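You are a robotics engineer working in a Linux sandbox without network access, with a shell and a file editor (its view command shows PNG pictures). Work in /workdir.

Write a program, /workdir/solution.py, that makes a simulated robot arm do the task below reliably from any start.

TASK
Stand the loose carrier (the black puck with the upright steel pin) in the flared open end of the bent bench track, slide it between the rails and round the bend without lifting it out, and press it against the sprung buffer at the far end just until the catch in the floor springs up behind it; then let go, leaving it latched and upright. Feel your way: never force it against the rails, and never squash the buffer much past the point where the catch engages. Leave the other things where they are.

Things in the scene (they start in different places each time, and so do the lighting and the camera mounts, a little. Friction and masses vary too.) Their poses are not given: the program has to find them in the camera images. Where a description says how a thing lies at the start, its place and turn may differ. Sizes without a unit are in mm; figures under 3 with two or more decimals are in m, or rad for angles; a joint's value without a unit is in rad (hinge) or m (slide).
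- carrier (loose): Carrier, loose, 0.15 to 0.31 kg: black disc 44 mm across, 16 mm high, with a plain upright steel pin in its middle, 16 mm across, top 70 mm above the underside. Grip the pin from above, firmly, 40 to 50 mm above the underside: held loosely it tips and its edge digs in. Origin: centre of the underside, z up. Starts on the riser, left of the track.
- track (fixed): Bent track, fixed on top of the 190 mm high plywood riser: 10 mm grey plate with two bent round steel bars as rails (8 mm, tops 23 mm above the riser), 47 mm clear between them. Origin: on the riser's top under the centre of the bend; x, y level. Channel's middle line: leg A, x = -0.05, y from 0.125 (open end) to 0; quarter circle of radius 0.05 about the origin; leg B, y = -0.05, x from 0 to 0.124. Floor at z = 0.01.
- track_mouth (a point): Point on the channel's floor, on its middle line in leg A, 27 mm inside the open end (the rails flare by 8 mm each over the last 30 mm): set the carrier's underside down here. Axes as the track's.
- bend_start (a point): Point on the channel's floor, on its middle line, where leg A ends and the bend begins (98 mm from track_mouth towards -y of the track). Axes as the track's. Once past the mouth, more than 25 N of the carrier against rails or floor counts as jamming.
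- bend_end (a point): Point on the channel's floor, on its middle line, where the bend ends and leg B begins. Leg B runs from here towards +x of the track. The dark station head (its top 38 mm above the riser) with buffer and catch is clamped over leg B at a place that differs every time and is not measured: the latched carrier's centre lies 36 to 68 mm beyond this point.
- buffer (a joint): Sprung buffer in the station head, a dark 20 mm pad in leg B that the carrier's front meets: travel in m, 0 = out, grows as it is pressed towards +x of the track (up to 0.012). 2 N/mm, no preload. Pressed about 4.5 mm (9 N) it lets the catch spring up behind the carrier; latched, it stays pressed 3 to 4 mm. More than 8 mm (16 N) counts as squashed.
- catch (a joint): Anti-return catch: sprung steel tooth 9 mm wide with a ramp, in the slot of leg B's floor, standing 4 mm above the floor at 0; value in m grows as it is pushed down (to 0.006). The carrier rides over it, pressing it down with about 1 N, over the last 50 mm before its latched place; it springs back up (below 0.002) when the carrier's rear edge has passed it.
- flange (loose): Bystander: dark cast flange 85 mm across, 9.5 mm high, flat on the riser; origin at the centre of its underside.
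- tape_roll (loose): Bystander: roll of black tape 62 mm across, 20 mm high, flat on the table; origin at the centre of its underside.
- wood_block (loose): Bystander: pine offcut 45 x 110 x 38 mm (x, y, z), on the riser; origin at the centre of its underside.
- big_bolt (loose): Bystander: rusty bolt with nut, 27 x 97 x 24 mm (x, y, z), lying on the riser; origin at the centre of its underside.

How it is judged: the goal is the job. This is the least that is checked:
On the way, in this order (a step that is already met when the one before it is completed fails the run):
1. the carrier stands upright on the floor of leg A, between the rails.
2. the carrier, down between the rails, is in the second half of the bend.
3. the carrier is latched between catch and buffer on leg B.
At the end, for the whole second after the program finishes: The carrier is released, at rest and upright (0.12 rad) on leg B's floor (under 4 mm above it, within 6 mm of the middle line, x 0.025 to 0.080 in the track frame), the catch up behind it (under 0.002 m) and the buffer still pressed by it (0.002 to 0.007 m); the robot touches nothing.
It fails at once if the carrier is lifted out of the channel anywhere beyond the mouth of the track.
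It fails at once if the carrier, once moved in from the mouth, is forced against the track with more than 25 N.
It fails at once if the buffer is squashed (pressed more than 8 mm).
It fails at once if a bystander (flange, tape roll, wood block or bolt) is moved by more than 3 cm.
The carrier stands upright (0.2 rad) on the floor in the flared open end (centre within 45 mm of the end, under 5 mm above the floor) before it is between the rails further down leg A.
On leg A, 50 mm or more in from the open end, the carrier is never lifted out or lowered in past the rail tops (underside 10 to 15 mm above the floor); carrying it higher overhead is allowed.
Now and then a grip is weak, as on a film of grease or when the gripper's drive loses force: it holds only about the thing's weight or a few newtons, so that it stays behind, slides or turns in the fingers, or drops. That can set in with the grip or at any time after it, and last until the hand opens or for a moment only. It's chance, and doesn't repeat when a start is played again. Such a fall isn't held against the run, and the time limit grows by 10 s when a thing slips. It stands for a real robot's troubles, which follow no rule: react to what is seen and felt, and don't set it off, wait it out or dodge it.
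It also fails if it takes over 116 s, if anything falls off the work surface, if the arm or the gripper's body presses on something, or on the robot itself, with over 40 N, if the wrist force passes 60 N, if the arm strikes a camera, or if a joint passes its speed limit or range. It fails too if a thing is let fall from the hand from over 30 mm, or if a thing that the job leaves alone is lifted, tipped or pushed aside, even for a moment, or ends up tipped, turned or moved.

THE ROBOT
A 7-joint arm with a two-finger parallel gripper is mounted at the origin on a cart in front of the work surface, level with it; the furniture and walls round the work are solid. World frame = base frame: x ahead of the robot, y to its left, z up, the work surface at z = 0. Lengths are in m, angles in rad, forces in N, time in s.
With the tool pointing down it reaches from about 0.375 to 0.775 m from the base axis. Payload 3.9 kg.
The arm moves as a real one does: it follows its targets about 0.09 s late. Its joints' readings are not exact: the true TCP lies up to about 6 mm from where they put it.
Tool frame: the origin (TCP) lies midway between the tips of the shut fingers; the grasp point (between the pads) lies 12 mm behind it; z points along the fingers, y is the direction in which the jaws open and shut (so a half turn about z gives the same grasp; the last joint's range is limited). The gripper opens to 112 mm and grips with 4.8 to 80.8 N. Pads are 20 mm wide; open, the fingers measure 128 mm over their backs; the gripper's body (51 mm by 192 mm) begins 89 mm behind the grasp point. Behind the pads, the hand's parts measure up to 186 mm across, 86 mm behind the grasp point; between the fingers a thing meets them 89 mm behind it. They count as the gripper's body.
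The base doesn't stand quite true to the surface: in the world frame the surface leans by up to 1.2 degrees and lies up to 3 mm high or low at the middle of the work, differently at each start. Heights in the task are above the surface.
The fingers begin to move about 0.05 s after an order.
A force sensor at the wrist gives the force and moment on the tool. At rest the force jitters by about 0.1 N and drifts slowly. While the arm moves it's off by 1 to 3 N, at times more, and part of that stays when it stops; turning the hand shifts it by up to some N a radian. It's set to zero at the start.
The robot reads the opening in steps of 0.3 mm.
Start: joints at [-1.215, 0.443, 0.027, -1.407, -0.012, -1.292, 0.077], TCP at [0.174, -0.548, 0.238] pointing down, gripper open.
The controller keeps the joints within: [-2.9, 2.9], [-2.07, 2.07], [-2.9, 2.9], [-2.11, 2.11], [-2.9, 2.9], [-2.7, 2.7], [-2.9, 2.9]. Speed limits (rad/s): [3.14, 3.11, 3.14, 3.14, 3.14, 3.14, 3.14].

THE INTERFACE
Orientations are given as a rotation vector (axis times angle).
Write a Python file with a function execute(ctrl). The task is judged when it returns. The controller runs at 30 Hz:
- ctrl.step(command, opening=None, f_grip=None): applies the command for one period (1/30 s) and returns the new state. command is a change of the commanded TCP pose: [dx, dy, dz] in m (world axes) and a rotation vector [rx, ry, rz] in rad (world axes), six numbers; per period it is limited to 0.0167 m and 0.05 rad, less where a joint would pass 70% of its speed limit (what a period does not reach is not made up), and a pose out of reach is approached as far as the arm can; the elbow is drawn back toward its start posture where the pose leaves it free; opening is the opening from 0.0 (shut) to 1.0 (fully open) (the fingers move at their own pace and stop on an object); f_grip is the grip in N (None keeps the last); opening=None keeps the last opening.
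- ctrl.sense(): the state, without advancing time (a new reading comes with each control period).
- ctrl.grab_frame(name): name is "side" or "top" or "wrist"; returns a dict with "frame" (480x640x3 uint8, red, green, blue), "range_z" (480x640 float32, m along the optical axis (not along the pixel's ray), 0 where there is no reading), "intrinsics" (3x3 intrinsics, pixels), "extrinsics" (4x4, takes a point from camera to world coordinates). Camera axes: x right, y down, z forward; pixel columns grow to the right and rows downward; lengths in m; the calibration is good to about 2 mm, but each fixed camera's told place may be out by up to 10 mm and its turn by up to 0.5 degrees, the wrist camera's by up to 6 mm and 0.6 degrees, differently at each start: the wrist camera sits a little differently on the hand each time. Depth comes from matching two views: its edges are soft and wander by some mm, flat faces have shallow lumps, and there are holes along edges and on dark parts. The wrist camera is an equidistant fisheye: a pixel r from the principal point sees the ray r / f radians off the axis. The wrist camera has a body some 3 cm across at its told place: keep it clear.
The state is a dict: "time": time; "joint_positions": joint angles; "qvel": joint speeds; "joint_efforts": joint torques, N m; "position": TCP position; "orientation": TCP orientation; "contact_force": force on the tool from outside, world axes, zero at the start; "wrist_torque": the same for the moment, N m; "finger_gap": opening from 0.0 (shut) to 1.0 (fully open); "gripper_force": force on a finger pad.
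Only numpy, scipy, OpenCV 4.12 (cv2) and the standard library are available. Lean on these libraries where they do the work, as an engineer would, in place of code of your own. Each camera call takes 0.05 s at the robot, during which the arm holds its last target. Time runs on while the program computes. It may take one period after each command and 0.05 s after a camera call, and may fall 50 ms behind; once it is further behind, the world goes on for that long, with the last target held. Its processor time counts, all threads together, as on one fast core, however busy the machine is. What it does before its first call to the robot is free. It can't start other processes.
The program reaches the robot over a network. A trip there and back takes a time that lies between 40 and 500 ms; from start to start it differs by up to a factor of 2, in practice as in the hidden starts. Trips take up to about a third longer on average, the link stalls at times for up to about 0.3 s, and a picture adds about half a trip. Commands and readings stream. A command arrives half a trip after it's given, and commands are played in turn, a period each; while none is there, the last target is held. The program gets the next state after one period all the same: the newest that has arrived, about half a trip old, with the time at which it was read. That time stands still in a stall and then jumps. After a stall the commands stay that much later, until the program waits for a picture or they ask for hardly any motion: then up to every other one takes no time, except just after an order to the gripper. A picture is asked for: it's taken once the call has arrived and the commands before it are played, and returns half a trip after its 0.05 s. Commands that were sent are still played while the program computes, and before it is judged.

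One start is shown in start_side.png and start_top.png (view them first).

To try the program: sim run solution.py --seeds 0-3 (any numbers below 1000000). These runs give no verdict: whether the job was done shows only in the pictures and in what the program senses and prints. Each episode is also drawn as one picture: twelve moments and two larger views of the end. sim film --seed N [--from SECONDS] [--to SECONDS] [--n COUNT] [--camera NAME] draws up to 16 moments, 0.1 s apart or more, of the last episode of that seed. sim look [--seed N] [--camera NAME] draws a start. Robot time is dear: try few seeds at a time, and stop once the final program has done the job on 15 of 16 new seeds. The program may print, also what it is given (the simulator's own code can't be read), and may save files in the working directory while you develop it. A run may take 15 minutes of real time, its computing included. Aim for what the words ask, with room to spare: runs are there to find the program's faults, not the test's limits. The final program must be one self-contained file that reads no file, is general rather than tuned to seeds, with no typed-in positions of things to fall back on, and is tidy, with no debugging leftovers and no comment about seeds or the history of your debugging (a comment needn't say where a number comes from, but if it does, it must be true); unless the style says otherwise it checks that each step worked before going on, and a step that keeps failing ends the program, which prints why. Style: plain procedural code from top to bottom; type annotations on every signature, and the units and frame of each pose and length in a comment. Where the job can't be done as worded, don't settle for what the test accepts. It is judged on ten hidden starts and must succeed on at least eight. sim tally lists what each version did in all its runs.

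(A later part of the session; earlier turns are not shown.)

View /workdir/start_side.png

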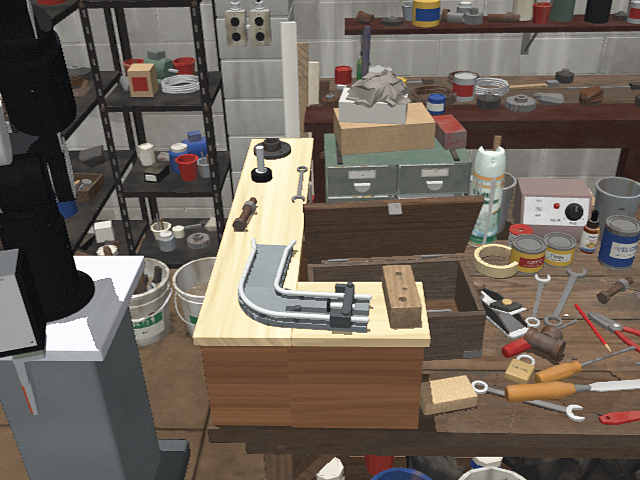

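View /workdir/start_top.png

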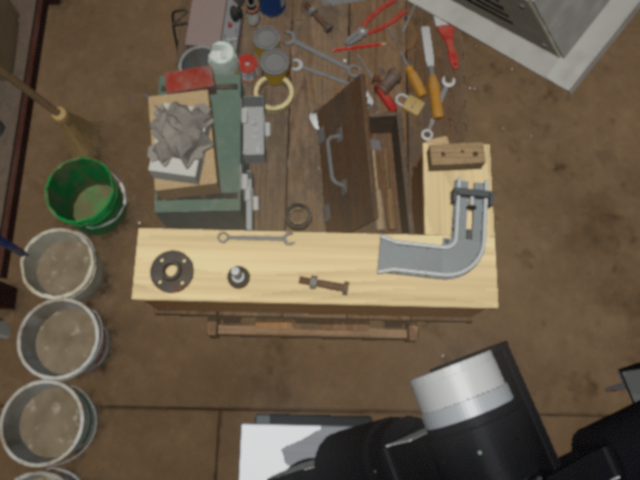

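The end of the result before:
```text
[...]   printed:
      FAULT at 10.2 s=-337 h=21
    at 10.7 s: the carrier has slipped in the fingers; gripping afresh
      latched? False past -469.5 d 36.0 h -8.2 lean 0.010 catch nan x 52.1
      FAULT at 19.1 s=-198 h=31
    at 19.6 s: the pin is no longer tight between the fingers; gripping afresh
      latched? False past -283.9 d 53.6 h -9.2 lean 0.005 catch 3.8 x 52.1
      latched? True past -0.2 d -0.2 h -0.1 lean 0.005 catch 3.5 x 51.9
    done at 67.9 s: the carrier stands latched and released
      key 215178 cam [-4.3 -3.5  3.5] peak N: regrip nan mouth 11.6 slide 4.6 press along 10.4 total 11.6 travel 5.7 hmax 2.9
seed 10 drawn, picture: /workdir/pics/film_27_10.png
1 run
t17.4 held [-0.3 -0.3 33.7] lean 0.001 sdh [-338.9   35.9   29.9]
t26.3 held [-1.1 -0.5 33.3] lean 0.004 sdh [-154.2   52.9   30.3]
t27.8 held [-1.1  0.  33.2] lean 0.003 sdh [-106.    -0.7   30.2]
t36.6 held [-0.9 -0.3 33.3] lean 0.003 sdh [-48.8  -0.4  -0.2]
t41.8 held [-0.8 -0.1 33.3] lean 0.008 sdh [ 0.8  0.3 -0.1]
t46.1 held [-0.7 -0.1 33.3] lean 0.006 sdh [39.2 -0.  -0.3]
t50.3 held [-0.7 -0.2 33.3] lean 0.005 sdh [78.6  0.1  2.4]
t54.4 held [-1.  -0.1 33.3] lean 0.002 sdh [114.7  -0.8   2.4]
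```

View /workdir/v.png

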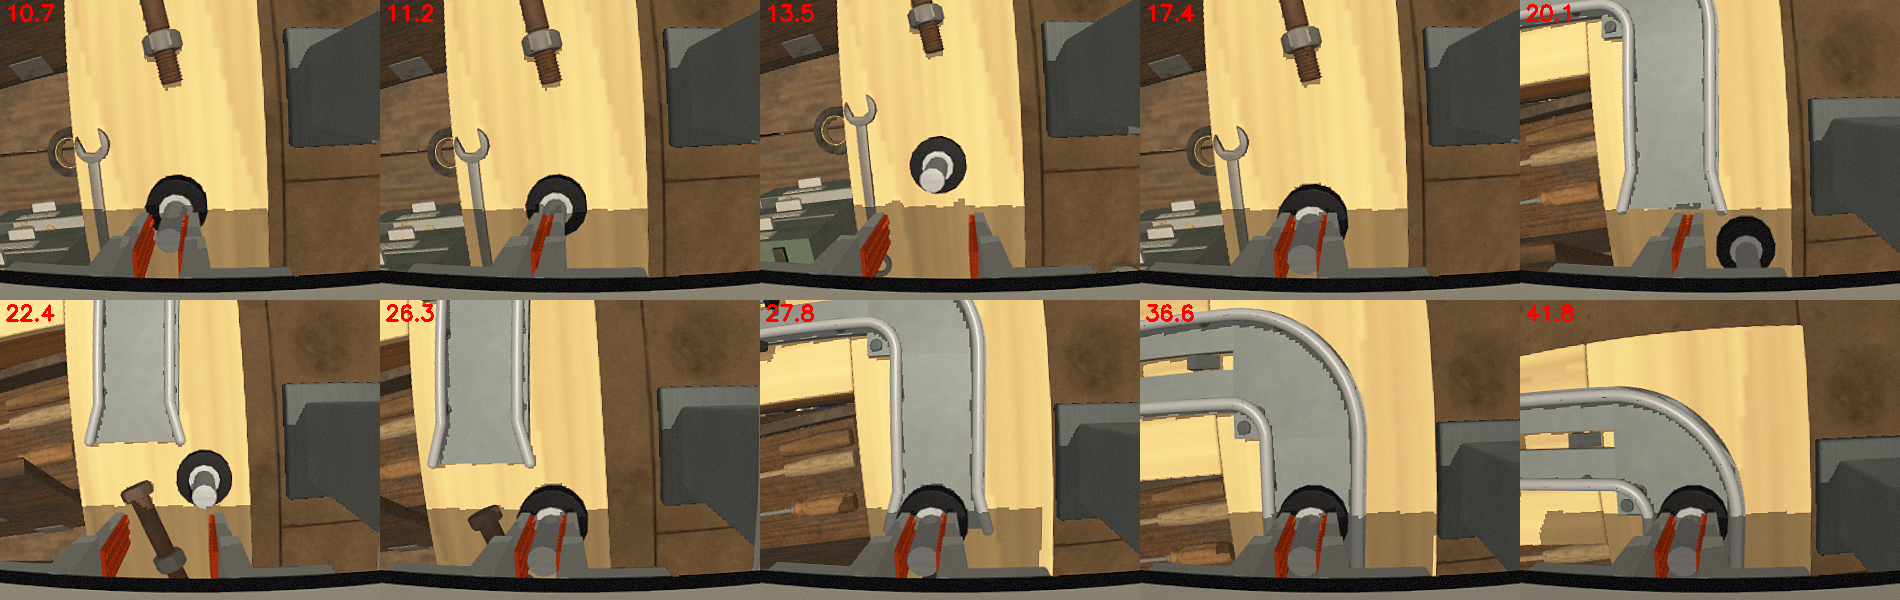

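```bash
cd /workdir; cat solution.py harness.py fault2.py > fe.py; echo "_PLAN=[lambda n,s,h,j:h>.005]" >> fe.py; sim run fe.py --seeds 11; sed -n '1,/^def reach_pin/p' solution.py
```

```bash
cd /workdir; sed -n '/^def reach_pin/,$p' solution.py; awk 'length>120{print FILENAME": "FNR}' solution.py
```

```text
seed 11: ran (63.59 s, 1.43 s of it while the program computed)
  peaks (forces smoothed over 0.04 s; joint_speed as a share of its limit): {'wrist_N': 10.83, 'joint_speed': 0.31}
  printed:
      FAULT at 10.1 s=-487
    at 10.8 s: the grip has gone weak; gripping afresh
      latched? False past -492.5 d 41.4 h -9.4 lean 0.012 catch nan x 39.7
      latched? True past -0.8 d 1.5 h 0.0 lean 0.002 catch 3.3 x 40.0
    done at 62.0 s: the carrier stands latched and released
      key 170741 cam [-4.7  2.4  3. ] peak N: regrip nan mouth 7.0 slide 10.1 press along 10.5 total 12.1 travel 5.7 hmax 2.6
seed 11 drawn, picture: /workdir/pics/film_28_11.png
1 run
"""Stand the carrier in the bent track, slide it round the bend and latch it at the buffer.

Units are m, rad, s and N throughout. A pose is a 4x4 matrix that takes points from the frame it
names to the world frame. Frames: world (arm base), tool (TCP), track (riser's top under the centre
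of the bend) and carrier (centre of its underside). In the channel, a place is given as
  s: distance along the middle line, 0 at the start of the bend, negative on leg A,
  d: distance from the middle line, positive towards the outer rail,
  h: height above the channel's floor.
"""
from contextlib import suppress
from types import SimpleNamespace
from typing import Any

import cv2
import numpy as np
from scipy.optimize import least_squares
from scipy.spatial.transform import Rotation

DT = 1 / 30  # s, control period

# Track (m; heights above the riser's top, places as s).
RISER_Z = 0.19  # above the work surface
FLOOR_Z = 0.010
RAIL_D = 0.0275  # d of a rail's axis
BEND_RADIUS = 0.05
OPEN_END_S = -0.125
MOUTH_S = -0.098
BEND_END_S = BEND_RADIUS * np.pi / 2
FAR_END_S = BEND_END_S + 0.124
LATCHED_TRAVEL = 0.0035  # of the buffer
BUFFER_RATE = 2000.0  # N/m

# Carrier (m, carrier frame).
DISC_RADIUS = 0.022
DISC_TOP = 0.016
PIN_RADIUS = 0.008
PIN_TOP = 0.070
GRIP_HEIGHT = 0.033  # of the TCP, which puts the grasp point at 0.045

# Hand (m, tool frame).
FULL_OPENING = 0.112
WORK_OPENING = 0.044
PAD_FRONT_X = 0.010  # the pads' edge that faces the wrist camera
PAD_ROOT_Z = -0.055  # the pads' end away from the finger tips
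WRIST_LENGTH = 0.351  # from the wrist's pitch axis to the TCP
GRIP_FORCE = 75.0  # N
LIGHT_GRIP = 9.0  # N: carries the carrier, but lets the pin slide when it meets something
FIRM_GRIP = 45.0  # N, the least pad force that counts as a firm grip

# Motion.
HOVER_Z = 0.10  # m, TCP above the riser while looking
CARRY_Z = 0.04  # m, carrier's underside above the riser while carried
SKIM_H = -0.0003  # m, h aimed at while sliding: a light touch on the floor
RIDE_H = 0.0023  # m, h over the catch, which gives way only to about 1.5 mm above the floor
SLIDE_SPEED = 0.012  # m/s
CENTRING = 0.8  # 1/s, pull towards the wanted d and h
YIELD_SIDE = 0.0002  # m/s per N, giving way to the rails
YIELD_UP = 0.00012  # m/s per N, giving way to the floor
SPRING_UP = 0.00005  # m per N, giving way to the floor at once
STALL_FORCE = 8.0  # N against the travel, at which the slide comes to a stop
JAM_FORCE = 17.0  # N in any direction
PRESS_FORCES = (9.5, 10.5, 12.0)  # N on the buffer, tried in turn until the catch is up
MAX_TRAVEL = 0.0068  # m, of the buffer as the joints tell it
MAX_GRIPS = 6


class Setback(Exception):
    """A step did not work; the carrier has to be found and gripped afresh."""


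class Failure(Exception):
    """The job cannot go on."""


# ---------------------------------------------------------------- geometry

def make_pose(position: np.ndarray, turn: Rotation) -> np.ndarray:
    """Pose from a position (m) and an orientation, both in the world frame."""
    pose = np.eye(4)
    pose[:3, :3], pose[:3, 3] = turn.as_matrix(), position
    return pose


def to_world(pose: np.ndarray, points: Any) -> np.ndarray:
    """Points (m) from the pose's frame to the world frame."""
    return np.asarray(points) @ pose[:3, :3].T + pose[:3, 3]


def to_local(pose: np.ndarray, points: np.ndarray) -> np.ndarray:
    """Points (m) from the world frame to the pose's frame."""
    return (points - pose[:3, 3]) @ pose[:3, :3]


def nudged(pose: np.ndarray, change: np.ndarray) -> np.ndarray:
    """The pose shifted (m) and turned (rotation vector, rad) in its own frame."""
    return pose @ make_pose(change[:3], Rotation.from_rotvec(change[3:]))


def turn_onto(start: np.ndarray, end: np.ndarray) -> Rotation:
    """The shortest rotation that takes one direction onto another."""
    return Rotation.align_vectors(end, start)[0]


def lean(carrier: np.ndarray, track: np.ndarray) -> float:
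    """Angle (rad) between the carrier's pin and the track's vertical, from their poses."""
    return float(np.arccos(min(1.0, carrier[:3, 2] @ track[:3, 2])))


def channel_coords(points: np.ndarray) -> tuple[np.ndarray, np.ndarray, np.ndarray]:
    """s, d, h (m) of points given in the track frame."""
    x, y = points[..., 0], points[..., 1]
    legs = [(y > 0) & (y > x), x > 0]
    s = np.select(legs, [-y, BEND_END_S + x], BEND_RADIUS * np.arctan2(-y, -x))
    d = np.select(legs, [-x, -y], np.hypot(x, y)) - BEND_RADIUS
    return s, d, points[..., 2] - FLOOR_Z


def channel_axes(track: np.ndarray, s: float) -> np.ndarray:
    """Rows: the world directions in which s, d and h grow at the place s (m)."""
    angle = np.clip(s / BEND_RADIUS, 0, np.pi / 2)
    sin, cos = np.sin(angle), np.cos(angle)
    return np.array([[sin, -cos, 0], [-cos, -sin, 0], [0, 0, 1]]) @ track[:3, :3].T


def hand_turn(track: np.ndarray) -> Rotation:
    """Tool orientation (world): fingers down, jaws along leg B, camera looking along leg A."""
    return Rotation.from_matrix(track[:3, :3]) * Rotation.from_euler("xz", [np.pi, -np.pi / 2])


# ---------------------------------------------------------------- seeing

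def point_image(shot: dict, fisheye: bool) -> np.ndarray:
    """World point (m) of every pixel; NaN where there is no range."""
    k, depth = shot["intrinsics"], shot["range_z"]
    rows, columns = np.indices(depth.shape, dtype=np.float32)
    x, y = (columns - k[0, 2]) / k[0, 0], (rows - k[1, 2]) / k[1, 1]
    stretch = 1.0
    if fisheye:
        angle = np.hypot(x, y) + 1e-9
        stretch = np.tan(angle) / angle
    depth = np.where(depth > 0, depth, np.nan)
    return to_world(shot["extrinsics"], np.dstack([x * stretch * depth, y * stretch * depth, depth]))


def survey(shot: dict) -> SimpleNamespace:
    """Rough layout from the top camera.

    Gives the track's pose, the carrier's place (m, world), and a map of how bad a place each cell
    is to carry the carrier over (cell i, j lies at corner + cell * (i, j): m, world x, y).
    """
    points = point_image(shot, False).reshape(-1, 3)
    near = ((points[:, 0] > 0.25) & (np.hypot(points[:, 0], points[:, 1]) < 0.85)
            & (points[:, 2] > RISER_Z - 0.03) & (points[:, 2] < RISER_Z + 0.2))
    points, colour = points[near], shot["frame"].reshape(-1, 3)[near].astype(float)
    warmth = (colour[:, 0] - colour[:, 2]) / (colour[:, 0] + 1)
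    level = np.abs(points[:, 2] - RISER_Z) < 0.025
    if level.sum() < 2000:
        raise Failure("the top camera does not show the riser")
    wood = level & (colour[:, 0] > 0.7 * np.percentile(colour[level, 0], 80))
    wood &= warmth > 0.6 * np.median(warmth[wood])
    terms = np.c_[points[:, :2], np.ones(len(points))]
    for tolerance in (0.012, 0.008, 0.005, 0.004):
        plane = np.linalg.lstsq(terms[wood], points[wood, 2], rcond=None)[0]
        height = points[:, 2] - terms @ plane
        wood &= np.abs(height) < tolerance

    cell = 0.002
    corner = points[:, :2].min(axis=0) - 0.1
    index = np.round((points[:, :2] - corner) / cell).astype(int)

    def splat(values: np.ndarray) -> np.ndarray:
        grid = np.zeros(index.max(axis=0) + 50, np.float32)
        np.add.at(grid, tuple(index.T), values)
        return cv2.GaussianBlur(grid, (0, 0), 1.0)

    def on_riser(cells: tuple) -> np.ndarray:
        xy = corner + cell * np.array(cells)
        return np.r_[xy, plane @ np.r_[xy, 1]]

    seen = splat(np.ones(len(points))) + 1e-3
    heights = splat(height) / seen
    grey = splat((warmth < 0.6 * np.median(warmth[wood])) & (height > 0.002) & (height < 0.04)) / seen
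    offsets = (np.indices((151, 151)).transpose(1, 2, 0) - 75) * cell

    matches = []
    for yaw in np.radians(np.arange(-40, 41, 2)):
        s, d, _ = channel_coords(offsets @ Rotation.from_euler("z", yaw).as_matrix()[:2])
        plate = (np.abs(d) < 0.032) & (s > OPEN_END_S) & (s < FAR_END_S)
        border = (np.abs(d) < 0.05) & (s > OPEN_END_S - 0.015) & (s < FAR_END_S) & ~plate
        fit = cv2.filter2D(grey, -1, (1.0 * plate - border) / plate.sum())
        matches.append((fit.max(), yaw, np.unravel_index(fit.argmax(), fit.shape)))
    score, yaw, origin = max(matches)
    if score < 0.5:
        raise Failure("the top camera does not show the track")
    tilt = turn_onto(np.array([0, 0, 1.0]), np.r_[-plane[:2], 1])
    track = make_pose(on_riser(origin), tilt * Rotation.from_euler("z", yaw))

    # The pin is the highest slim thing that has bare riser around it.
    radius = np.linalg.norm(offsets[55:96, 55:96], axis=2)
    ring, disc = (radius > 0.026) & (radius < 0.04), radius < DISC_RADIUS + 0.004
    bare = (seen > 0.1) & (np.abs(heights) < 0.006)
    alone = ((cv2.filter2D(1.0 * bare, -1, ring / ring.sum()) > 0.4)
             & (cv2.filter2D(1.0 * (heights > 0.035), -1, ring / ring.sum()) < 0.02) & (seen > 0.3))
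    pin = np.unravel_index((heights * alone).argmax(), heights.shape)
    if not alone[pin] or heights[pin] < 0.04:
        raise Failure("the top camera does not show the carrier")
    beyond_edge = cv2.dilate(np.uint8((seen < 0.1) | (heights < -0.008)), np.ones((9, 9), np.uint8))
    hazard = cv2.filter2D(1.0 * ~bare + 2.0 * beyond_edge, -1, disc / disc.sum())
    return SimpleNamespace(track=track, carrier=on_riser(pin), hazard=hazard, corner=corner, cell=cell)


def camera_error(shot: dict, tool: np.ndarray) -> np.ndarray:
    """How far (m, tool frame) the wrist camera misplaces the hand's own red pads."""
    points = to_local(tool, point_image(shot, True))
    red = shot["frame"][..., 0] > 2.0 * shot["frame"][..., 1]
    pads = points[red & (np.abs(points - [0, 0, -0.04]) < [0.025, 0.07, 0.03]).all(axis=2)]
    middle = pads[(pads[:, 2] > -0.045) & (pads[:, 2] < -0.015)]
    sides = [middle[middle[:, 1] > 0, 1], middle[middle[:, 1] < 0, 1]]
    if min(len(side) for side in sides) < 30:
        raise Failure("the wrist camera does not show the finger pads")
    return np.array([np.percentile(middle[:, 0], 95) - PAD_FRONT_X,
                     np.mean([np.median(side) for side in sides]),
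                     np.percentile(pads[:, 2], 5) - PAD_ROOT_Z])


def scene_points(shot: dict, tool: np.ndarray, error: np.ndarray, gap: float) -> np.ndarray:
    """The wrist camera's point image (m, world), NaN on the hand and along smeared edges.

    tool is the TCP's pose, error the camera's error (m, tool frame), gap the opening (m).
    """
    points = point_image(shot, True) - tool[:3, :3] @ error
    x, y, z = to_local(tool, points).transpose(2, 0, 1)
    fingers = (z < 0.006) & (np.abs(x) < 0.018) & (np.abs(y) > gap / 2 - 0.001) & (np.abs(y) < gap / 2 + 0.04)
    smeared = cv2.morphologyEx(shot["range_z"], cv2.MORPH_GRADIENT, np.ones((3, 3), np.uint8)) > 0.012
    points[fingers | smeared | (z < PAD_ROOT_Z)] = np.nan
    return points


def fit_track(image: np.ndarray, guess: np.ndarray, slack: float, carrier: np.ndarray | None) -> np.ndarray:
    """The track's pose from its rails and floor in a point image (m, world).

    guess is a pose good to slack (m). Given the carrier's pose, the guess is only shifted, so as to
    fit best round the carrier: little of the track is in view then.
    """
    points = image[::2, ::2].reshape(-1, 3)
    s, d, h = channel_coords(to_local(guess, points))
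    points = points[(np.abs(d) < 0.04 + slack) & (s > OPEN_END_S) & (s < FAR_END_S) & (np.abs(h) < 0.02 + slack)]
    weight, freedoms = np.ones(len(points)), np.eye(6)
    if carrier is not None:
        distance = np.linalg.norm(to_local(carrier, points)[:, :2], axis=1)
        clear = distance > DISC_RADIUS + 0.001
        points, weight = points[clear], 1 / (1 + (distance[clear] / 0.08) ** 2)
        leg_a_in_view = to_local(guess, carrier[:3, 3])[1] > -0.02
        freedoms = freedoms[:3] if leg_a_in_view else freedoms[1:3]
    track = guess
    for width in (slack, slack / 2, 0.0):
        s, d, h = channel_coords(to_local(track, points))
        free = (s > MOUTH_S) & (s < BEND_END_S + 0.055)
        floor = free & (np.abs(d) < 0.017) & ((s < BEND_END_S - 0.015) | (np.abs(d) > 0.01))
        if floor.sum() < 100:
            raise Setback("the track's floor is not in view")
        h = h - np.percentile(h[floor], 40)
        floor &= np.abs(h) < 0.004
        rail = free & (np.abs(np.abs(d) - RAIL_D) < 0.005 + width) & (h > 0.0095) & (h < 0.017)
        if rail.sum() < 100:
            raise Setback("the track's rails are not in view")

        def misfit(change: np.ndarray) -> np.ndarray:
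            pose = nudged(track, change @ freedoms)
            across = np.abs(channel_coords(to_local(pose, points[rail]))[1]) - RAIL_D
            above = to_local(pose, points[floor])[:, 2] - FLOOR_Z
            return np.r_[across * weight[rail], above * weight[floor], change]

        change = least_squares(misfit, np.zeros(len(freedoms)), loss="soft_l1", f_scale=0.002, max_nfev=8).x
        track = nudged(track, change @ freedoms)
    if np.median(np.abs(misfit(np.zeros(len(freedoms)))[:rail.sum()] / weight[rail])) > 0.003:
        raise Setback("the rails in view do not fit the track")
    return track


def find_pin(image: np.ndarray, track: np.ndarray, near: np.ndarray) -> np.ndarray | None:
    """Rough pose of a carrier that stands or leans in the point image, the nearest to near (m, world)."""
    local = to_local(track, image)
    tall = cv2.morphologyEx(np.uint8(local[..., 2] > 0.045), cv2.MORPH_OPEN, np.ones((3, 3), np.uint8))
    count, labels, stats, _ = cv2.connectedComponentsWithStats(tall)
    tops = []
    for label in range(1, count):
        if 100 < stats[label, cv2.CC_STAT_AREA] < 4000:
            blob = local[labels == label]
            if np.ptp(blob[:, :2], axis=0).max() < 0.05 and 0.055 < blob[:, 2].max() < 0.13:
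                tops.append(to_world(track, blob[blob[:, 2] > blob[:, 2].max() - 0.006].mean(axis=0)))
    points = image.reshape(-1, 3)
    for top in sorted(tops, key=lambda top: np.linalg.norm(top - near)):
        # Try leaning the pin every way about its top and keep the axis that puts most on the disc.
        around = points[np.linalg.norm(points - top, axis=1) < 0.06] - top
        slopes = (np.indices((15, 15)).reshape(2, -1).T - 7) * 0.1
        axes = np.c_[slopes, np.ones(len(slopes))] @ track[:3, :3].T
        axes /= np.linalg.norm(axes, axis=1, keepdims=True)
        along = around @ axes.T
        across = np.sqrt(np.abs((around ** 2).sum(axis=1, keepdims=True) - along ** 2))
        on_disc = (np.abs(along + PIN_TOP - DISC_TOP) < 0.003) & (across < DISC_RADIUS)
        axis = axes[on_disc.sum(axis=0).argmax()]
        carrier = fit_carrier(image, make_pose(top - PIN_TOP * axis, turn_onto(np.array([0, 0, 1.0]), axis)))
        if carrier is not None:
            return carrier
    return None


def fit_carrier(image: np.ndarray, guess: np.ndarray) -> np.ndarray | None:
    """The carrier's pose from a point image (m, world); None unless it is within some mm of the guess."""
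    points = image.reshape(-1, 3)
    points = points[np.linalg.norm(points - to_world(guess, [0, 0, 0.04]), axis=1) < 0.045]
    carrier = guess
    for width in (0.006, 0.003, 0.002):
        local = to_local(carrier, points)
        r, z = np.hypot(local[:, 0], local[:, 1]), local[:, 2]
        top = (r < PIN_RADIUS + 0.002 + width) & (np.abs(z - PIN_TOP) < width)
        side = (r < PIN_RADIUS + width) & (z > DISC_TOP + 0.009) & (z < PIN_TOP - 0.007)
        disc = (r > 0.012) & (r < DISC_RADIUS - 0.003) & (np.abs(z - DISC_TOP) < width)
        if top.sum() < 80 or disc.sum() < 60:
            return None

        def misfit(change: np.ndarray) -> np.ndarray:
            # Seen at a grazing angle the pin's side is displaced (change[5:]): only its slope counts.
            moved = to_local(nudged(carrier, np.r_[change[:5], 0]), points)
            return np.r_[moved[top, 2] - PIN_TOP, moved[disc, 2] - DISC_TOP,
                         np.linalg.norm(moved[side, :2] - change[5:], axis=1) - PIN_RADIUS,
                         np.repeat(moved[top, :2].mean(axis=0), top.sum()), change[5:]]

        change = least_squares(misfit, np.zeros(7), loss="soft_l1", f_scale=0.001, max_nfev=10).x
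        carrier = nudged(carrier, np.r_[change[:5], 0])
    return carrier


def find_latch(image: np.ndarray, track: np.ndarray) -> float:
    """s (m) of the latched carrier's centre, from the face of the unpressed buffer in a point image."""
    s, d, h = channel_coords(to_local(track, image))
    pad = s[(np.abs(d) < 0.007) & (h > 0.007) & (h < 0.022) & (s > BEND_END_S + 0.045) & (s < FAR_END_S)]
    if len(pad) < 30:
        raise Setback("the buffer is not in view")
    latch = float(np.median(pad[pad < np.percentile(pad, 3) + 0.003])) - DISC_RADIUS + LATCHED_TRAVEL
    if not 0.031 < latch - BEND_END_S < 0.073:
        raise Setback("the buffer is not where it can be")
    return latch


def catch_height(image: np.ndarray, track: np.ndarray, latch: float) -> float:
    """h (m) of the catch near its tip, just behind the latched place (s, m); NaN if it is not seen."""
    s, d, h = channel_coords(to_local(track, image))
    behind = np.abs(latch - DISC_RADIUS - 0.006 - s) < 0.003
    tooth = h[behind & (np.abs(d) < 0.003) & (np.abs(h) < 0.007)]
    return float(np.median(tooth)) if len(tooth) >= 10 else np.nan


def in_channel(carrier: np.ndarray, track: np.ndarray) -> bool:
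    """Whether the carrier (pose) stands on the floor between the rails of the track (pose)."""
    s, d, h = channel_coords(to_local(track, carrier[:3, 3]))
    return bool(OPEN_END_S + 0.005 < s < FAR_END_S and abs(d) < 0.008 and h < 0.006 and lean(carrier, track) < 0.2)


def is_latched(image: np.ndarray, carrier: np.ndarray, job: SimpleNamespace) -> bool:
    """Whether the carrier (pose) is in its latched place, the catch up behind it in the point image."""
    past = channel_coords(to_local(job.track, carrier[:3, 3]))[0] - job.latch
    if not in_channel(carrier, job.track) or abs(past) > 0.004 or lean(carrier, job.track) > 0.04:
        return False
    catch = catch_height(image, job.track, job.latch)
    return bool(past > -0.0018 if np.isnan(catch) else catch > 0.002)


# ---------------------------------------------------------------- moving
# arm: ctrl, its newest state, the commanded TCP position (m, world) and turn, the wrist camera's
# error (m, tool frame), the force reading that counts as none (N, world), the floor's upward force
# as last felt (N), and where the held carrier's origin is (m, tool frame; None with an empty hand).

def tool_pose(arm: SimpleNamespace) -> np.ndarray:
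    """The TCP's pose as last read."""
    return make_pose(arm.state["position"], Rotation.from_rotvec(arm.state["orientation"]))


def gap(arm: SimpleNamespace) -> float:
    """The opening of the fingers (m)."""
    return arm.state["finger_gap"] * FULL_OPENING


def force(arm: SimpleNamespace) -> np.ndarray:
    """Contact force on the hand and what it holds (N, world)."""
    return arm.state["contact_force"] - arm.zero


def step(arm: SimpleNamespace, position: np.ndarray, turn: Rotation, **gripper: float) -> None:
    """Command a TCP position (m, world) and turn for one period, and watch for the pin getting away."""
    arm.state = arm.ctrl.step(np.r_[position - arm.position, (turn * arm.turn.inv()).as_rotvec()], **gripper)
    arm.position, arm.turn = position, turn
    if arm.held is not None and abs(gap(arm) - 2 * PIN_RADIUS) > 0.003:
        raise Setback("the pin is no longer tight between the fingers")


def wait(arm: SimpleNamespace, seconds: float, **gripper: float) -> np.ndarray:
    """Stand still; gives the mean force reading (N, world) towards the end."""
    readings = []
    for _ in range(round(seconds / DT)):
        step(arm, arm.position, arm.turn, **gripper)
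        readings.append(arm.state["contact_force"])
    return np.mean(readings[-4:], axis=0)


def bow_shape(progress: Any) -> Any:
    """Share of a sideways detour at a progress of 0 to 1 along the way."""
    return 1 - (2 * progress - 1) ** 4


def move(arm: SimpleNamespace, goal: np.ndarray, turn: Rotation, speed: float,
         limit: float = 12.0, bow: Any = 0.0) -> None:
    """Move the TCP smoothly to goal (m, world) and turn, at a mean speed (m/s).

    It stops at a force above limit (N). bow is a detour from the straight line (m, world).
    """
    start, start_turn = arm.position, arm.turn
    spin = (turn * start_turn.inv()).as_rotvec()
    length = np.linalg.norm(goal - start) + 2 * np.linalg.norm(bow)
    steps = round(max(length / speed, np.linalg.norm(spin) / 0.5, 0.3) / DT)
    for progress in (1 - np.cos(np.linspace(0, np.pi, steps + 1)[1:])) / 2:
        step(arm, start + progress * (goal - start) + bow_shape(progress) * bow,
             Rotation.from_rotvec(progress * spin) * start_turn)
        if np.linalg.norm(force(arm)) > limit:
            raise Setback("the hand met something on its way")


def look(arm: SimpleNamespace) -> np.ndarray:
    """The wrist camera's point image (m, world), taken at rest."""
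    wait(arm, 0.25)
    shot = arm.ctrl.grab_frame("wrist")
    arm.state = arm.ctrl.sense()
    if arm.camera_error is None:
        arm.camera_error = camera_error(shot, tool_pose(arm))
    return scene_points(shot, tool_pose(arm), arm.camera_error, gap(arm))


def held_place(arm: SimpleNamespace, job: SimpleNamespace) -> tuple[np.ndarray, np.ndarray, np.ndarray]:
    """s, d, h (m) of the held carrier's underside, by the joints' readings."""
    s, d, h = channel_coords(to_local(job.track, to_world(tool_pose(arm), arm.held)))
    return s, d, h - job.floor_error


def check_hold(arm: SimpleNamespace, job: SimpleNamespace) -> tuple[np.ndarray, np.ndarray]:
    """See that the carrier still sits in the hand as gripped; gives the point image and its pose."""
    image = look(arm)
    tool = tool_pose(arm)
    carrier = fit_carrier(image, nudged(tool, np.r_[arm.held, np.pi, 0, 0]))
    if carrier is None:
        raise Setback("the carrier has slipped in the fingers")
    held = to_local(tool, carrier[:3, 3])
    if np.abs(held - [0, 0, GRIP_HEIGHT]).max() > 0.004 or lean(carrier, job.track) > 0.045:
        raise Setback("the carrier has shifted in the fingers")
    arm.held = held
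    return image, carrier


def check_place(arm: SimpleNamespace, job: SimpleNamespace) -> np.ndarray:
    """Check the hold, measure the rails and see that the carrier is down between them; gives the point image."""
    image, carrier = check_hold(arm, job)
    job.track = fit_track(image, job.track, 0.002, carrier)
    if not in_channel(carrier, job.track):
        raise Setback("the carrier is not down between the rails")
    return image


def wanted_height(job: SimpleNamespace, s: float) -> float:
    """h (m) for the carrier at s (m): on the floor, then on the catch from the foot of its ramp on."""
    return float(np.interp(s - job.latch, [-0.063, -0.053], [SKIM_H, RIDE_H]))


def watch(arm: SimpleNamespace, axes: np.ndarray) -> np.ndarray:
    """The force on the held carrier (N) along the axes (rows, world), if it and the grip are in order."""
    if np.linalg.norm(force(arm)) > JAM_FORCE:
        raise Setback("the carrier is jamming")
    if arm.state["gripper_force"] < FIRM_GRIP:
        raise Setback("the grip has gone weak")
    return axes @ force(arm)


def feel(arm: SimpleNamespace, job: SimpleNamespace, shift: np.ndarray, height: float) -> float:
    """One period in the channel: move by shift (m, world), keeping to the middle line and to
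    h = height (m) but giving way to rails and floor. Gives the force against the travel (N).
    """
    s, d, h = held_place(arm, job)
    axes = channel_axes(job.track, s)
    along, side, up = watch(arm, axes)
    up = max(up, 0.0)
    outward = DT * np.clip(YIELD_SIDE * side - CENTRING * d, -0.003, 0.003)
    upward = DT * CENTRING * np.clip(height - h, -0.0005, 0.001) + SPRING_UP * (up - arm.borne)
    if (arm.position - arm.state["position"]) @ axes[2] < 0.001:  # further ahead, a stuck arm would later hop
        upward += DT * YIELD_UP * up
    arm.borne = up
    step(arm, arm.position + shift + outward * axes[1] + upward * axes[2], arm.turn)
    return float(-along)


def swing(arm: SimpleNamespace, axes: np.ndarray, shift: np.ndarray, lever: np.ndarray) -> float:
    """One period: move the TCP by shift (m, world) on an arc about the point that lies lever (m, world)
    behind it. Gives the force against the first of the axes (N).
    """
    along = watch(arm, axes)[0]
    step(arm, arm.position + shift, Rotation.from_rotvec(np.cross(lever, shift) / (lever @ lever)) * arm.turn)
    return float(-along)


# ---------------------------------------------------------------- the job, step by step
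# job: the track's pose, s of the latched place (m), how much higher the floor was felt than seen (m),
# how often the buffer has been pressed, where to look for the carrier (m, world), and the top
# camera's layout.

def hover_point(job: SimpleNamespace, point: np.ndarray) -> np.ndarray:
    """The TCP position (m, world) at looking height straight above a point (m, world)."""
    return to_world(job.track, np.r_[to_local(job.track, point)[:2], HOVER_Z])


def find_track(arm: SimpleNamespace) -> SimpleNamespace:
    """Survey the riser, then measure the track and its buffer from close by."""
    layout = survey(arm.ctrl.grab_frame("top"))
    job = SimpleNamespace(track=layout.track, latch=None, floor_error=0.0, presses=0,
                          near=layout.carrier, layout=layout)
    view = to_world(job.track, [-0.02, 0.06, HOVER_Z])
    wait(arm, DT, opening=WORK_OPENING / FULL_OPENING)
    move(arm, np.r_[arm.position[:2], view[2]], arm.turn, 0.12)
    move(arm, view, hand_turn(job.track), 0.2)
    for _ in range(3):
        try:
            image = look(arm)
            job.track = fit_track(image, fit_track(image, layout.track, 0.02, None), 0.004, None)
            job.latch = find_latch(image, job.track)
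            job.near = layout.carrier + job.track[:3, 3] - layout.track[:3, 3]
            return job
        except Setback as setback:
            print(f"looking again: {setback}")
            move(arm, arm.position - 0.015 * job.track[:3, 1], arm.turn, 0.1)
    raise Failure("the wrist camera cannot measure the track")


def find_carrier(arm: SimpleNamespace, job: SimpleNamespace) -> tuple[np.ndarray, np.ndarray]:
    """Look for the free carrier from above; gives the point image and its pose."""
    for back in (0.025, 0.09, 0.16, -0.04):  # m towards +y of the track, as the camera looks to -y
        move(arm, hover_point(job, job.near + back * job.track[:3, 1]), hand_turn(job.track), 0.18)
        image = look(arm)
        carrier = find_pin(image, job.track, job.near)
        if carrier is not None:
            job.near = carrier[:3, 3]
            if in_channel(carrier, job.track):
                job.track = fit_track(image, job.track, 0.004, carrier)
            return image, carrier
    raise Failure("no standing carrier is to be seen")


def reach_pin(arm: SimpleNamespace, job: SimpleNamespace, carrier: np.ndarray) -> None:
```

```text
def reach_pin(arm: SimpleNamespace, job: SimpleNamespace, carrier: np.ndarray) -> None:
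    """Bring the open fingers down round the pin of the carrier (pose), along it if it leans on something."""
    axis = job.track[:3, 2]
    if lean(carrier, job.track) > 0.04 and not in_channel(carrier, job.track):
        axis = carrier[:3, 2]
    turn = turn_onto(job.track[:3, 2], axis) * hand_turn(job.track)
    goal = to_world(carrier, [0, 0, GRIP_HEIGHT])
    move(arm, goal + (PIN_TOP - GRIP_HEIGHT + 0.015) * axis, turn, 0.08)
    move(arm, goal, turn, 0.05, limit=8.0)
    arm.zero = wait(arm, 0.5) - [0, 0, 2.3]  # N, about the carrier's weight
    arm.borne = 0.0


def close_fingers(arm: SimpleNamespace, strength: float) -> None:
    """Grip the pin with the given strength (N)."""
    for _ in range(round(1.5 / DT)):
        wait(arm, DT, opening=0.0, f_grip=strength)
        if arm.state["gripper_force"] > 0.7 * strength and gap(arm) < 2 * PIN_RADIUS + 0.003:
            arm.held = np.array([0, 0, GRIP_HEIGHT])
            wait(arm, 0.1)
            return
    raise Setback("the fingers do not grip as ordered")


def safest_bow(job: SimpleNamespace, start: np.ndarray, goal: np.ndarray) -> np.ndarray:
    """The detour (m, world) between two points (m, world) that stays most over bare riser."""
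    layout = job.layout
    progress = np.linspace(0, 1, 60)[:, None]
    line = start + progress * (goal - start) + layout.track[:3, 3] - job.track[:3, 3]

    def cost(bow: np.ndarray) -> float:
        path = (line + bow_shape(progress) * bow)[:, :2]
        cells = np.clip(np.round((path - layout.corner) / layout.cell), 0, np.array(layout.hazard.shape) - 1)
        return (layout.hazard[tuple(cells.astype(int).T)][1:] + 0.05) @ np.linalg.norm(np.diff(path, axis=0), axis=1)

    return min((side * job.track[:3, 0] for side in np.linspace(-0.06, 0.06, 25)), key=cost)


def stand_in_mouth(arm: SimpleNamespace, job: SimpleNamespace) -> None:
    """Grip and lift the carrier, carry it to the mouth and stand it on the floor there."""
    close_fingers(arm, GRIP_FORCE)
    up, upright = job.track[:3, 2], hand_turn(job.track)
    start = to_world(job.track, np.r_[to_local(job.track, arm.position)[:2], CARRY_Z + GRIP_HEIGHT])
    move(arm, start, arm.turn, 0.05)
    if (upright * arm.turn.inv()).magnitude() > 0.01:
        move(arm, start, upright, 0.05)
    check_hold(arm, job)
    if arm.state["gripper_force"] < FIRM_GRIP:
        raise Setback("the grip has gone weak")

    landing = np.array([-BEND_RADIUS, -MOUTH_S + 0.007, FLOOR_Z])  # m, track frame: just short of the mouth point
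    goal = to_world(job.track, np.r_[landing[:2], CARRY_Z + GRIP_HEIGHT])
    move(arm, goal, upright, 0.12, bow=safest_bow(job, start, goal))
    wait(arm, 0.2)
    image, carrier = check_hold(arm, job)
    job.track = fit_track(image, job.track, 0.004, carrier)
    arm.zero = wait(arm, 0.15)

    landed = arm.position + to_world(job.track, landing) - carrier[:3, 3]  # m, world: the TCP
    move(arm, landed + 0.015 * up, upright, 0.025, limit=6.0)
    move(arm, landed + 0.0008 * up, upright, 0.009, limit=6.0)
    wait(arm, 0.3)

    # Touch down while creeping forward, so that no joint has to reverse with the carrier on the floor.
    glide = np.array([0.005, 0, -0.0004]) @ channel_axes(job.track, MOUTH_S)  # m/s, world
    job.floor_error = 0.0
    for _ in range(round(5 / DT)):
        height = held_place(arm, job)[2]
        if force(arm) @ up > 1.2 and height < 0.0015:
            job.floor_error = float(np.clip(height, -0.0006, 0.0006))
            step(arm, arm.position + 0.0002 * up, upright)  # takes back what was commanded since the touch
            return
        feel(arm, job, glide * DT, height)
    raise Setback("no floor is felt in the mouth")


def grip_in_channel(arm: SimpleNamespace, job: SimpleNamespace, carrier: np.ndarray) -> None:
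    """Grip the carrier (pose) where it stands in the channel.

    It may sit tilted on the catch, so it is held lightly until it is raised enough to come upright.
    """
    s, _, h = channel_coords(to_local(job.track, carrier[:3, 3]))
    close_fingers(arm, LIGHT_GRIP)
    rise = max(wanted_height(job, s) - h, 0.0008)
    move(arm, arm.position + rise * job.track[:3, 2], arm.turn, 0.005, limit=JAM_FORCE)
    wait(arm, 0.7)
    close_fingers(arm, GRIP_FORCE)
    check_place(arm, job)


def slide_to(arm: SimpleNamespace, job: SimpleNamespace, goal: float, top_speed: float) -> float:
    """Slide the carrier forward to s = goal (m) at up to top_speed (m/s); gives its usual drag (N)."""
    s, speed, drags = float(held_place(arm, job)[0]), 0.0, [0.0]
    for _ in range(round((2 * max(goal - s, 0) / top_speed + 3) / DT)):
        if s >= goal:
            return float(np.median(drags))
        easy = top_speed * np.clip(1.2 * (1 - drags[-1] / STALL_FORCE), 0, 1)
        speed = min(easy, speed + 0.04 * DT, 0.002 + 4 * (goal - s))
        rise = wanted_height(job, s + speed * DT) - wanted_height(job, s)
        shift = np.array([speed * DT, 0, rise]) @ channel_axes(job.track, s + speed * DT / 2)
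        drags.append(feel(arm, job, shift, wanted_height(job, held_place(arm, job)[0])))
        s += speed * DT
    raise Setback("the carrier does not slide on")


def slide_to_buffer(arm: SimpleNamespace, job: SimpleNamespace) -> None:
    """Slide down leg A and round the bend, stopping on the way to check the hold and the rails."""
    for stop in (-0.05, 0.0, BEND_END_S / 2, BEND_END_S, job.latch - 0.016):
        if held_place(arm, job)[0] < stop - 0.005:
            slide_to(arm, job, stop, SLIDE_SPEED)
            image = check_place(arm, job)
            if stop == 0.0:
                job.latch = find_latch(image, job.track)


def press_home(arm: SimpleNamespace, job: SimpleNamespace) -> None:
    """Press the buffer until the catch is up behind the carrier, then leave the load to the catch.

    Under load the shoulder and elbow stick when they reverse and then lurch, which would lift the
    carrier back over the catch. So the wrist does the pressing and the easing off.
    """
    axes = channel_axes(job.track, job.latch)
    forward, _, up = axes
    from_wrist = -WRIST_LENGTH * up
    press = PRESS_FORCES[min(job.presses, len(PRESS_FORCES) - 1)]

    drag = np.clip(slide_to(arm, job, job.latch - LATCHED_TRAVEL - 0.003, 0.007), -2.0, 2.0)
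    for _ in range(round(5 / DT)):
        push = feel(arm, job, 0.003 * DT * forward, RIDE_H) - drag
        s = held_place(arm, job)[0]
        if push > 2.0 or s > job.latch:
            break
    touch = s - max(push, 0.0) / BUFFER_RATE  # s at which the carrier meets the buffer

    for _ in range(round(10 / DT)):
        speed = np.clip(0.0006 * (press - push), 0.0012, 0.004)
        push = 0.5 * push + 0.5 * (swing(arm, axes, speed * DT * forward, from_wrist) - drag)
        s = held_place(arm, job)[0]
        if push >= press or s > touch + MAX_TRAVEL:
            break
    else:
        raise Setback("the buffer does not give way")
    job.presses += 1

    # Down to the floor first: a carrier that sinks while it rests on the catch drags the catch down.
    drop = held_place(arm, job)[2] + 0.0009  # m; the loaded arm falls short of what it is told
    for _ in range(40):
        swing(arm, axes, -drop / 40 * up, arm.position * [1, 1, 0])  # about the shoulder
        if force(arm) @ up > 6.0:
            break
    wait(arm, 0.3)
    for _ in range(round(8 / DT)):
        push = swing(arm, axes, -np.clip(0.0003 * push, 0.0015, 0.003) * DT * forward, from_wrist) - drag
        if push < 4.5:  # N; the rest comes off while the order to open is on its way
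            return
    raise Setback("the load does not come off the hand")


def clearance(job: SimpleNamespace, base: np.ndarray) -> float:
    """How far (m) a carrier's origin (m, world) is above the channel's floor or the riser below it."""
    s, d, h = channel_coords(to_local(job.track, base))
    over_track = s > OPEN_END_S - DISC_RADIUS and abs(d) < 0.04 + DISC_RADIUS
    return float(h if over_track else h + FLOOR_Z)


def set_down(arm: SimpleNamespace, job: SimpleNamespace) -> None:
    """Lower the raised hand until the carrier, if it still hangs in the fingers, all but stands."""
    carrier = find_pin(look(arm), job.track, job.near)
    if abs(gap(arm) - 2 * PIN_RADIUS) > 0.003:
        return
    drop = clearance(job, job.near if carrier is None else carrier[:3, 3])
    if drop > 0.004:
        wait(arm, 0.2, f_grip=LIGHT_GRIP)
        move(arm, arm.position - (drop - 0.002) * job.track[:3, 2], arm.turn, 0.015, limit=JAM_FORCE)


def let_go(arm: SimpleNamespace, job: SimpleNamespace) -> None:
    """Set down what is in the fingers, open them and rise clear."""
    if arm.held is not None:
        job.near, arm.held = to_world(tool_pose(arm), arm.held), None
        if clearance(job, job.near) > 0.006:
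            with suppress(Setback):  # it has landed early
                set_down(arm, job)
    for _ in range(60):
        wait(arm, DT, opening=WORK_OPENING / FULL_OPENING)
        if gap(arm) > WORK_OPENING - 0.003:
            break
    else:
        raise Failure("the fingers do not open")
    arm.zero = wait(arm, 0.3)
    rise = HOVER_Z - to_local(job.track, arm.position)[2]
    move(arm, arm.position - rise * arm.turn.apply([0, 0, 1]), arm.turn, 0.06)


def execute(ctrl: Any) -> None:
    """Do the job; after any setback, find the carrier again and go on from where it is."""
    state = ctrl.sense()
    arm = SimpleNamespace(ctrl=ctrl, state=state, position=np.array(state["position"]),
                          turn=Rotation.from_rotvec(state["orientation"]),
                          camera_error=None, zero=np.zeros(3), borne=0.0, held=None)
    try:
        job = find_track(arm)
        image, carrier = find_carrier(arm, job)
        for _ in range(MAX_GRIPS):
            try:
                reach_pin(arm, job, carrier)
                if in_channel(carrier, job.track):
                    grip_in_channel(arm, job, carrier)
                else:
                    stand_in_mouth(arm, job)
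                slide_to_buffer(arm, job)
                press_home(arm, job)
            except Setback as setback:
                print(f"at {arm.state['time']:.1f} s: {setback}; gripping afresh")
            let_go(arm, job)
            image, carrier = find_carrier(arm, job)
            if is_latched(image, carrier, job):
                print(f"done at {arm.state['time']:.1f} s: the carrier stands latched and released")
                return
        raise Failure(f"the carrier is not latched after {MAX_GRIPS} grips")
    except (Setback, Failure) as reason:
        print(f"stopped: {reason}")
```

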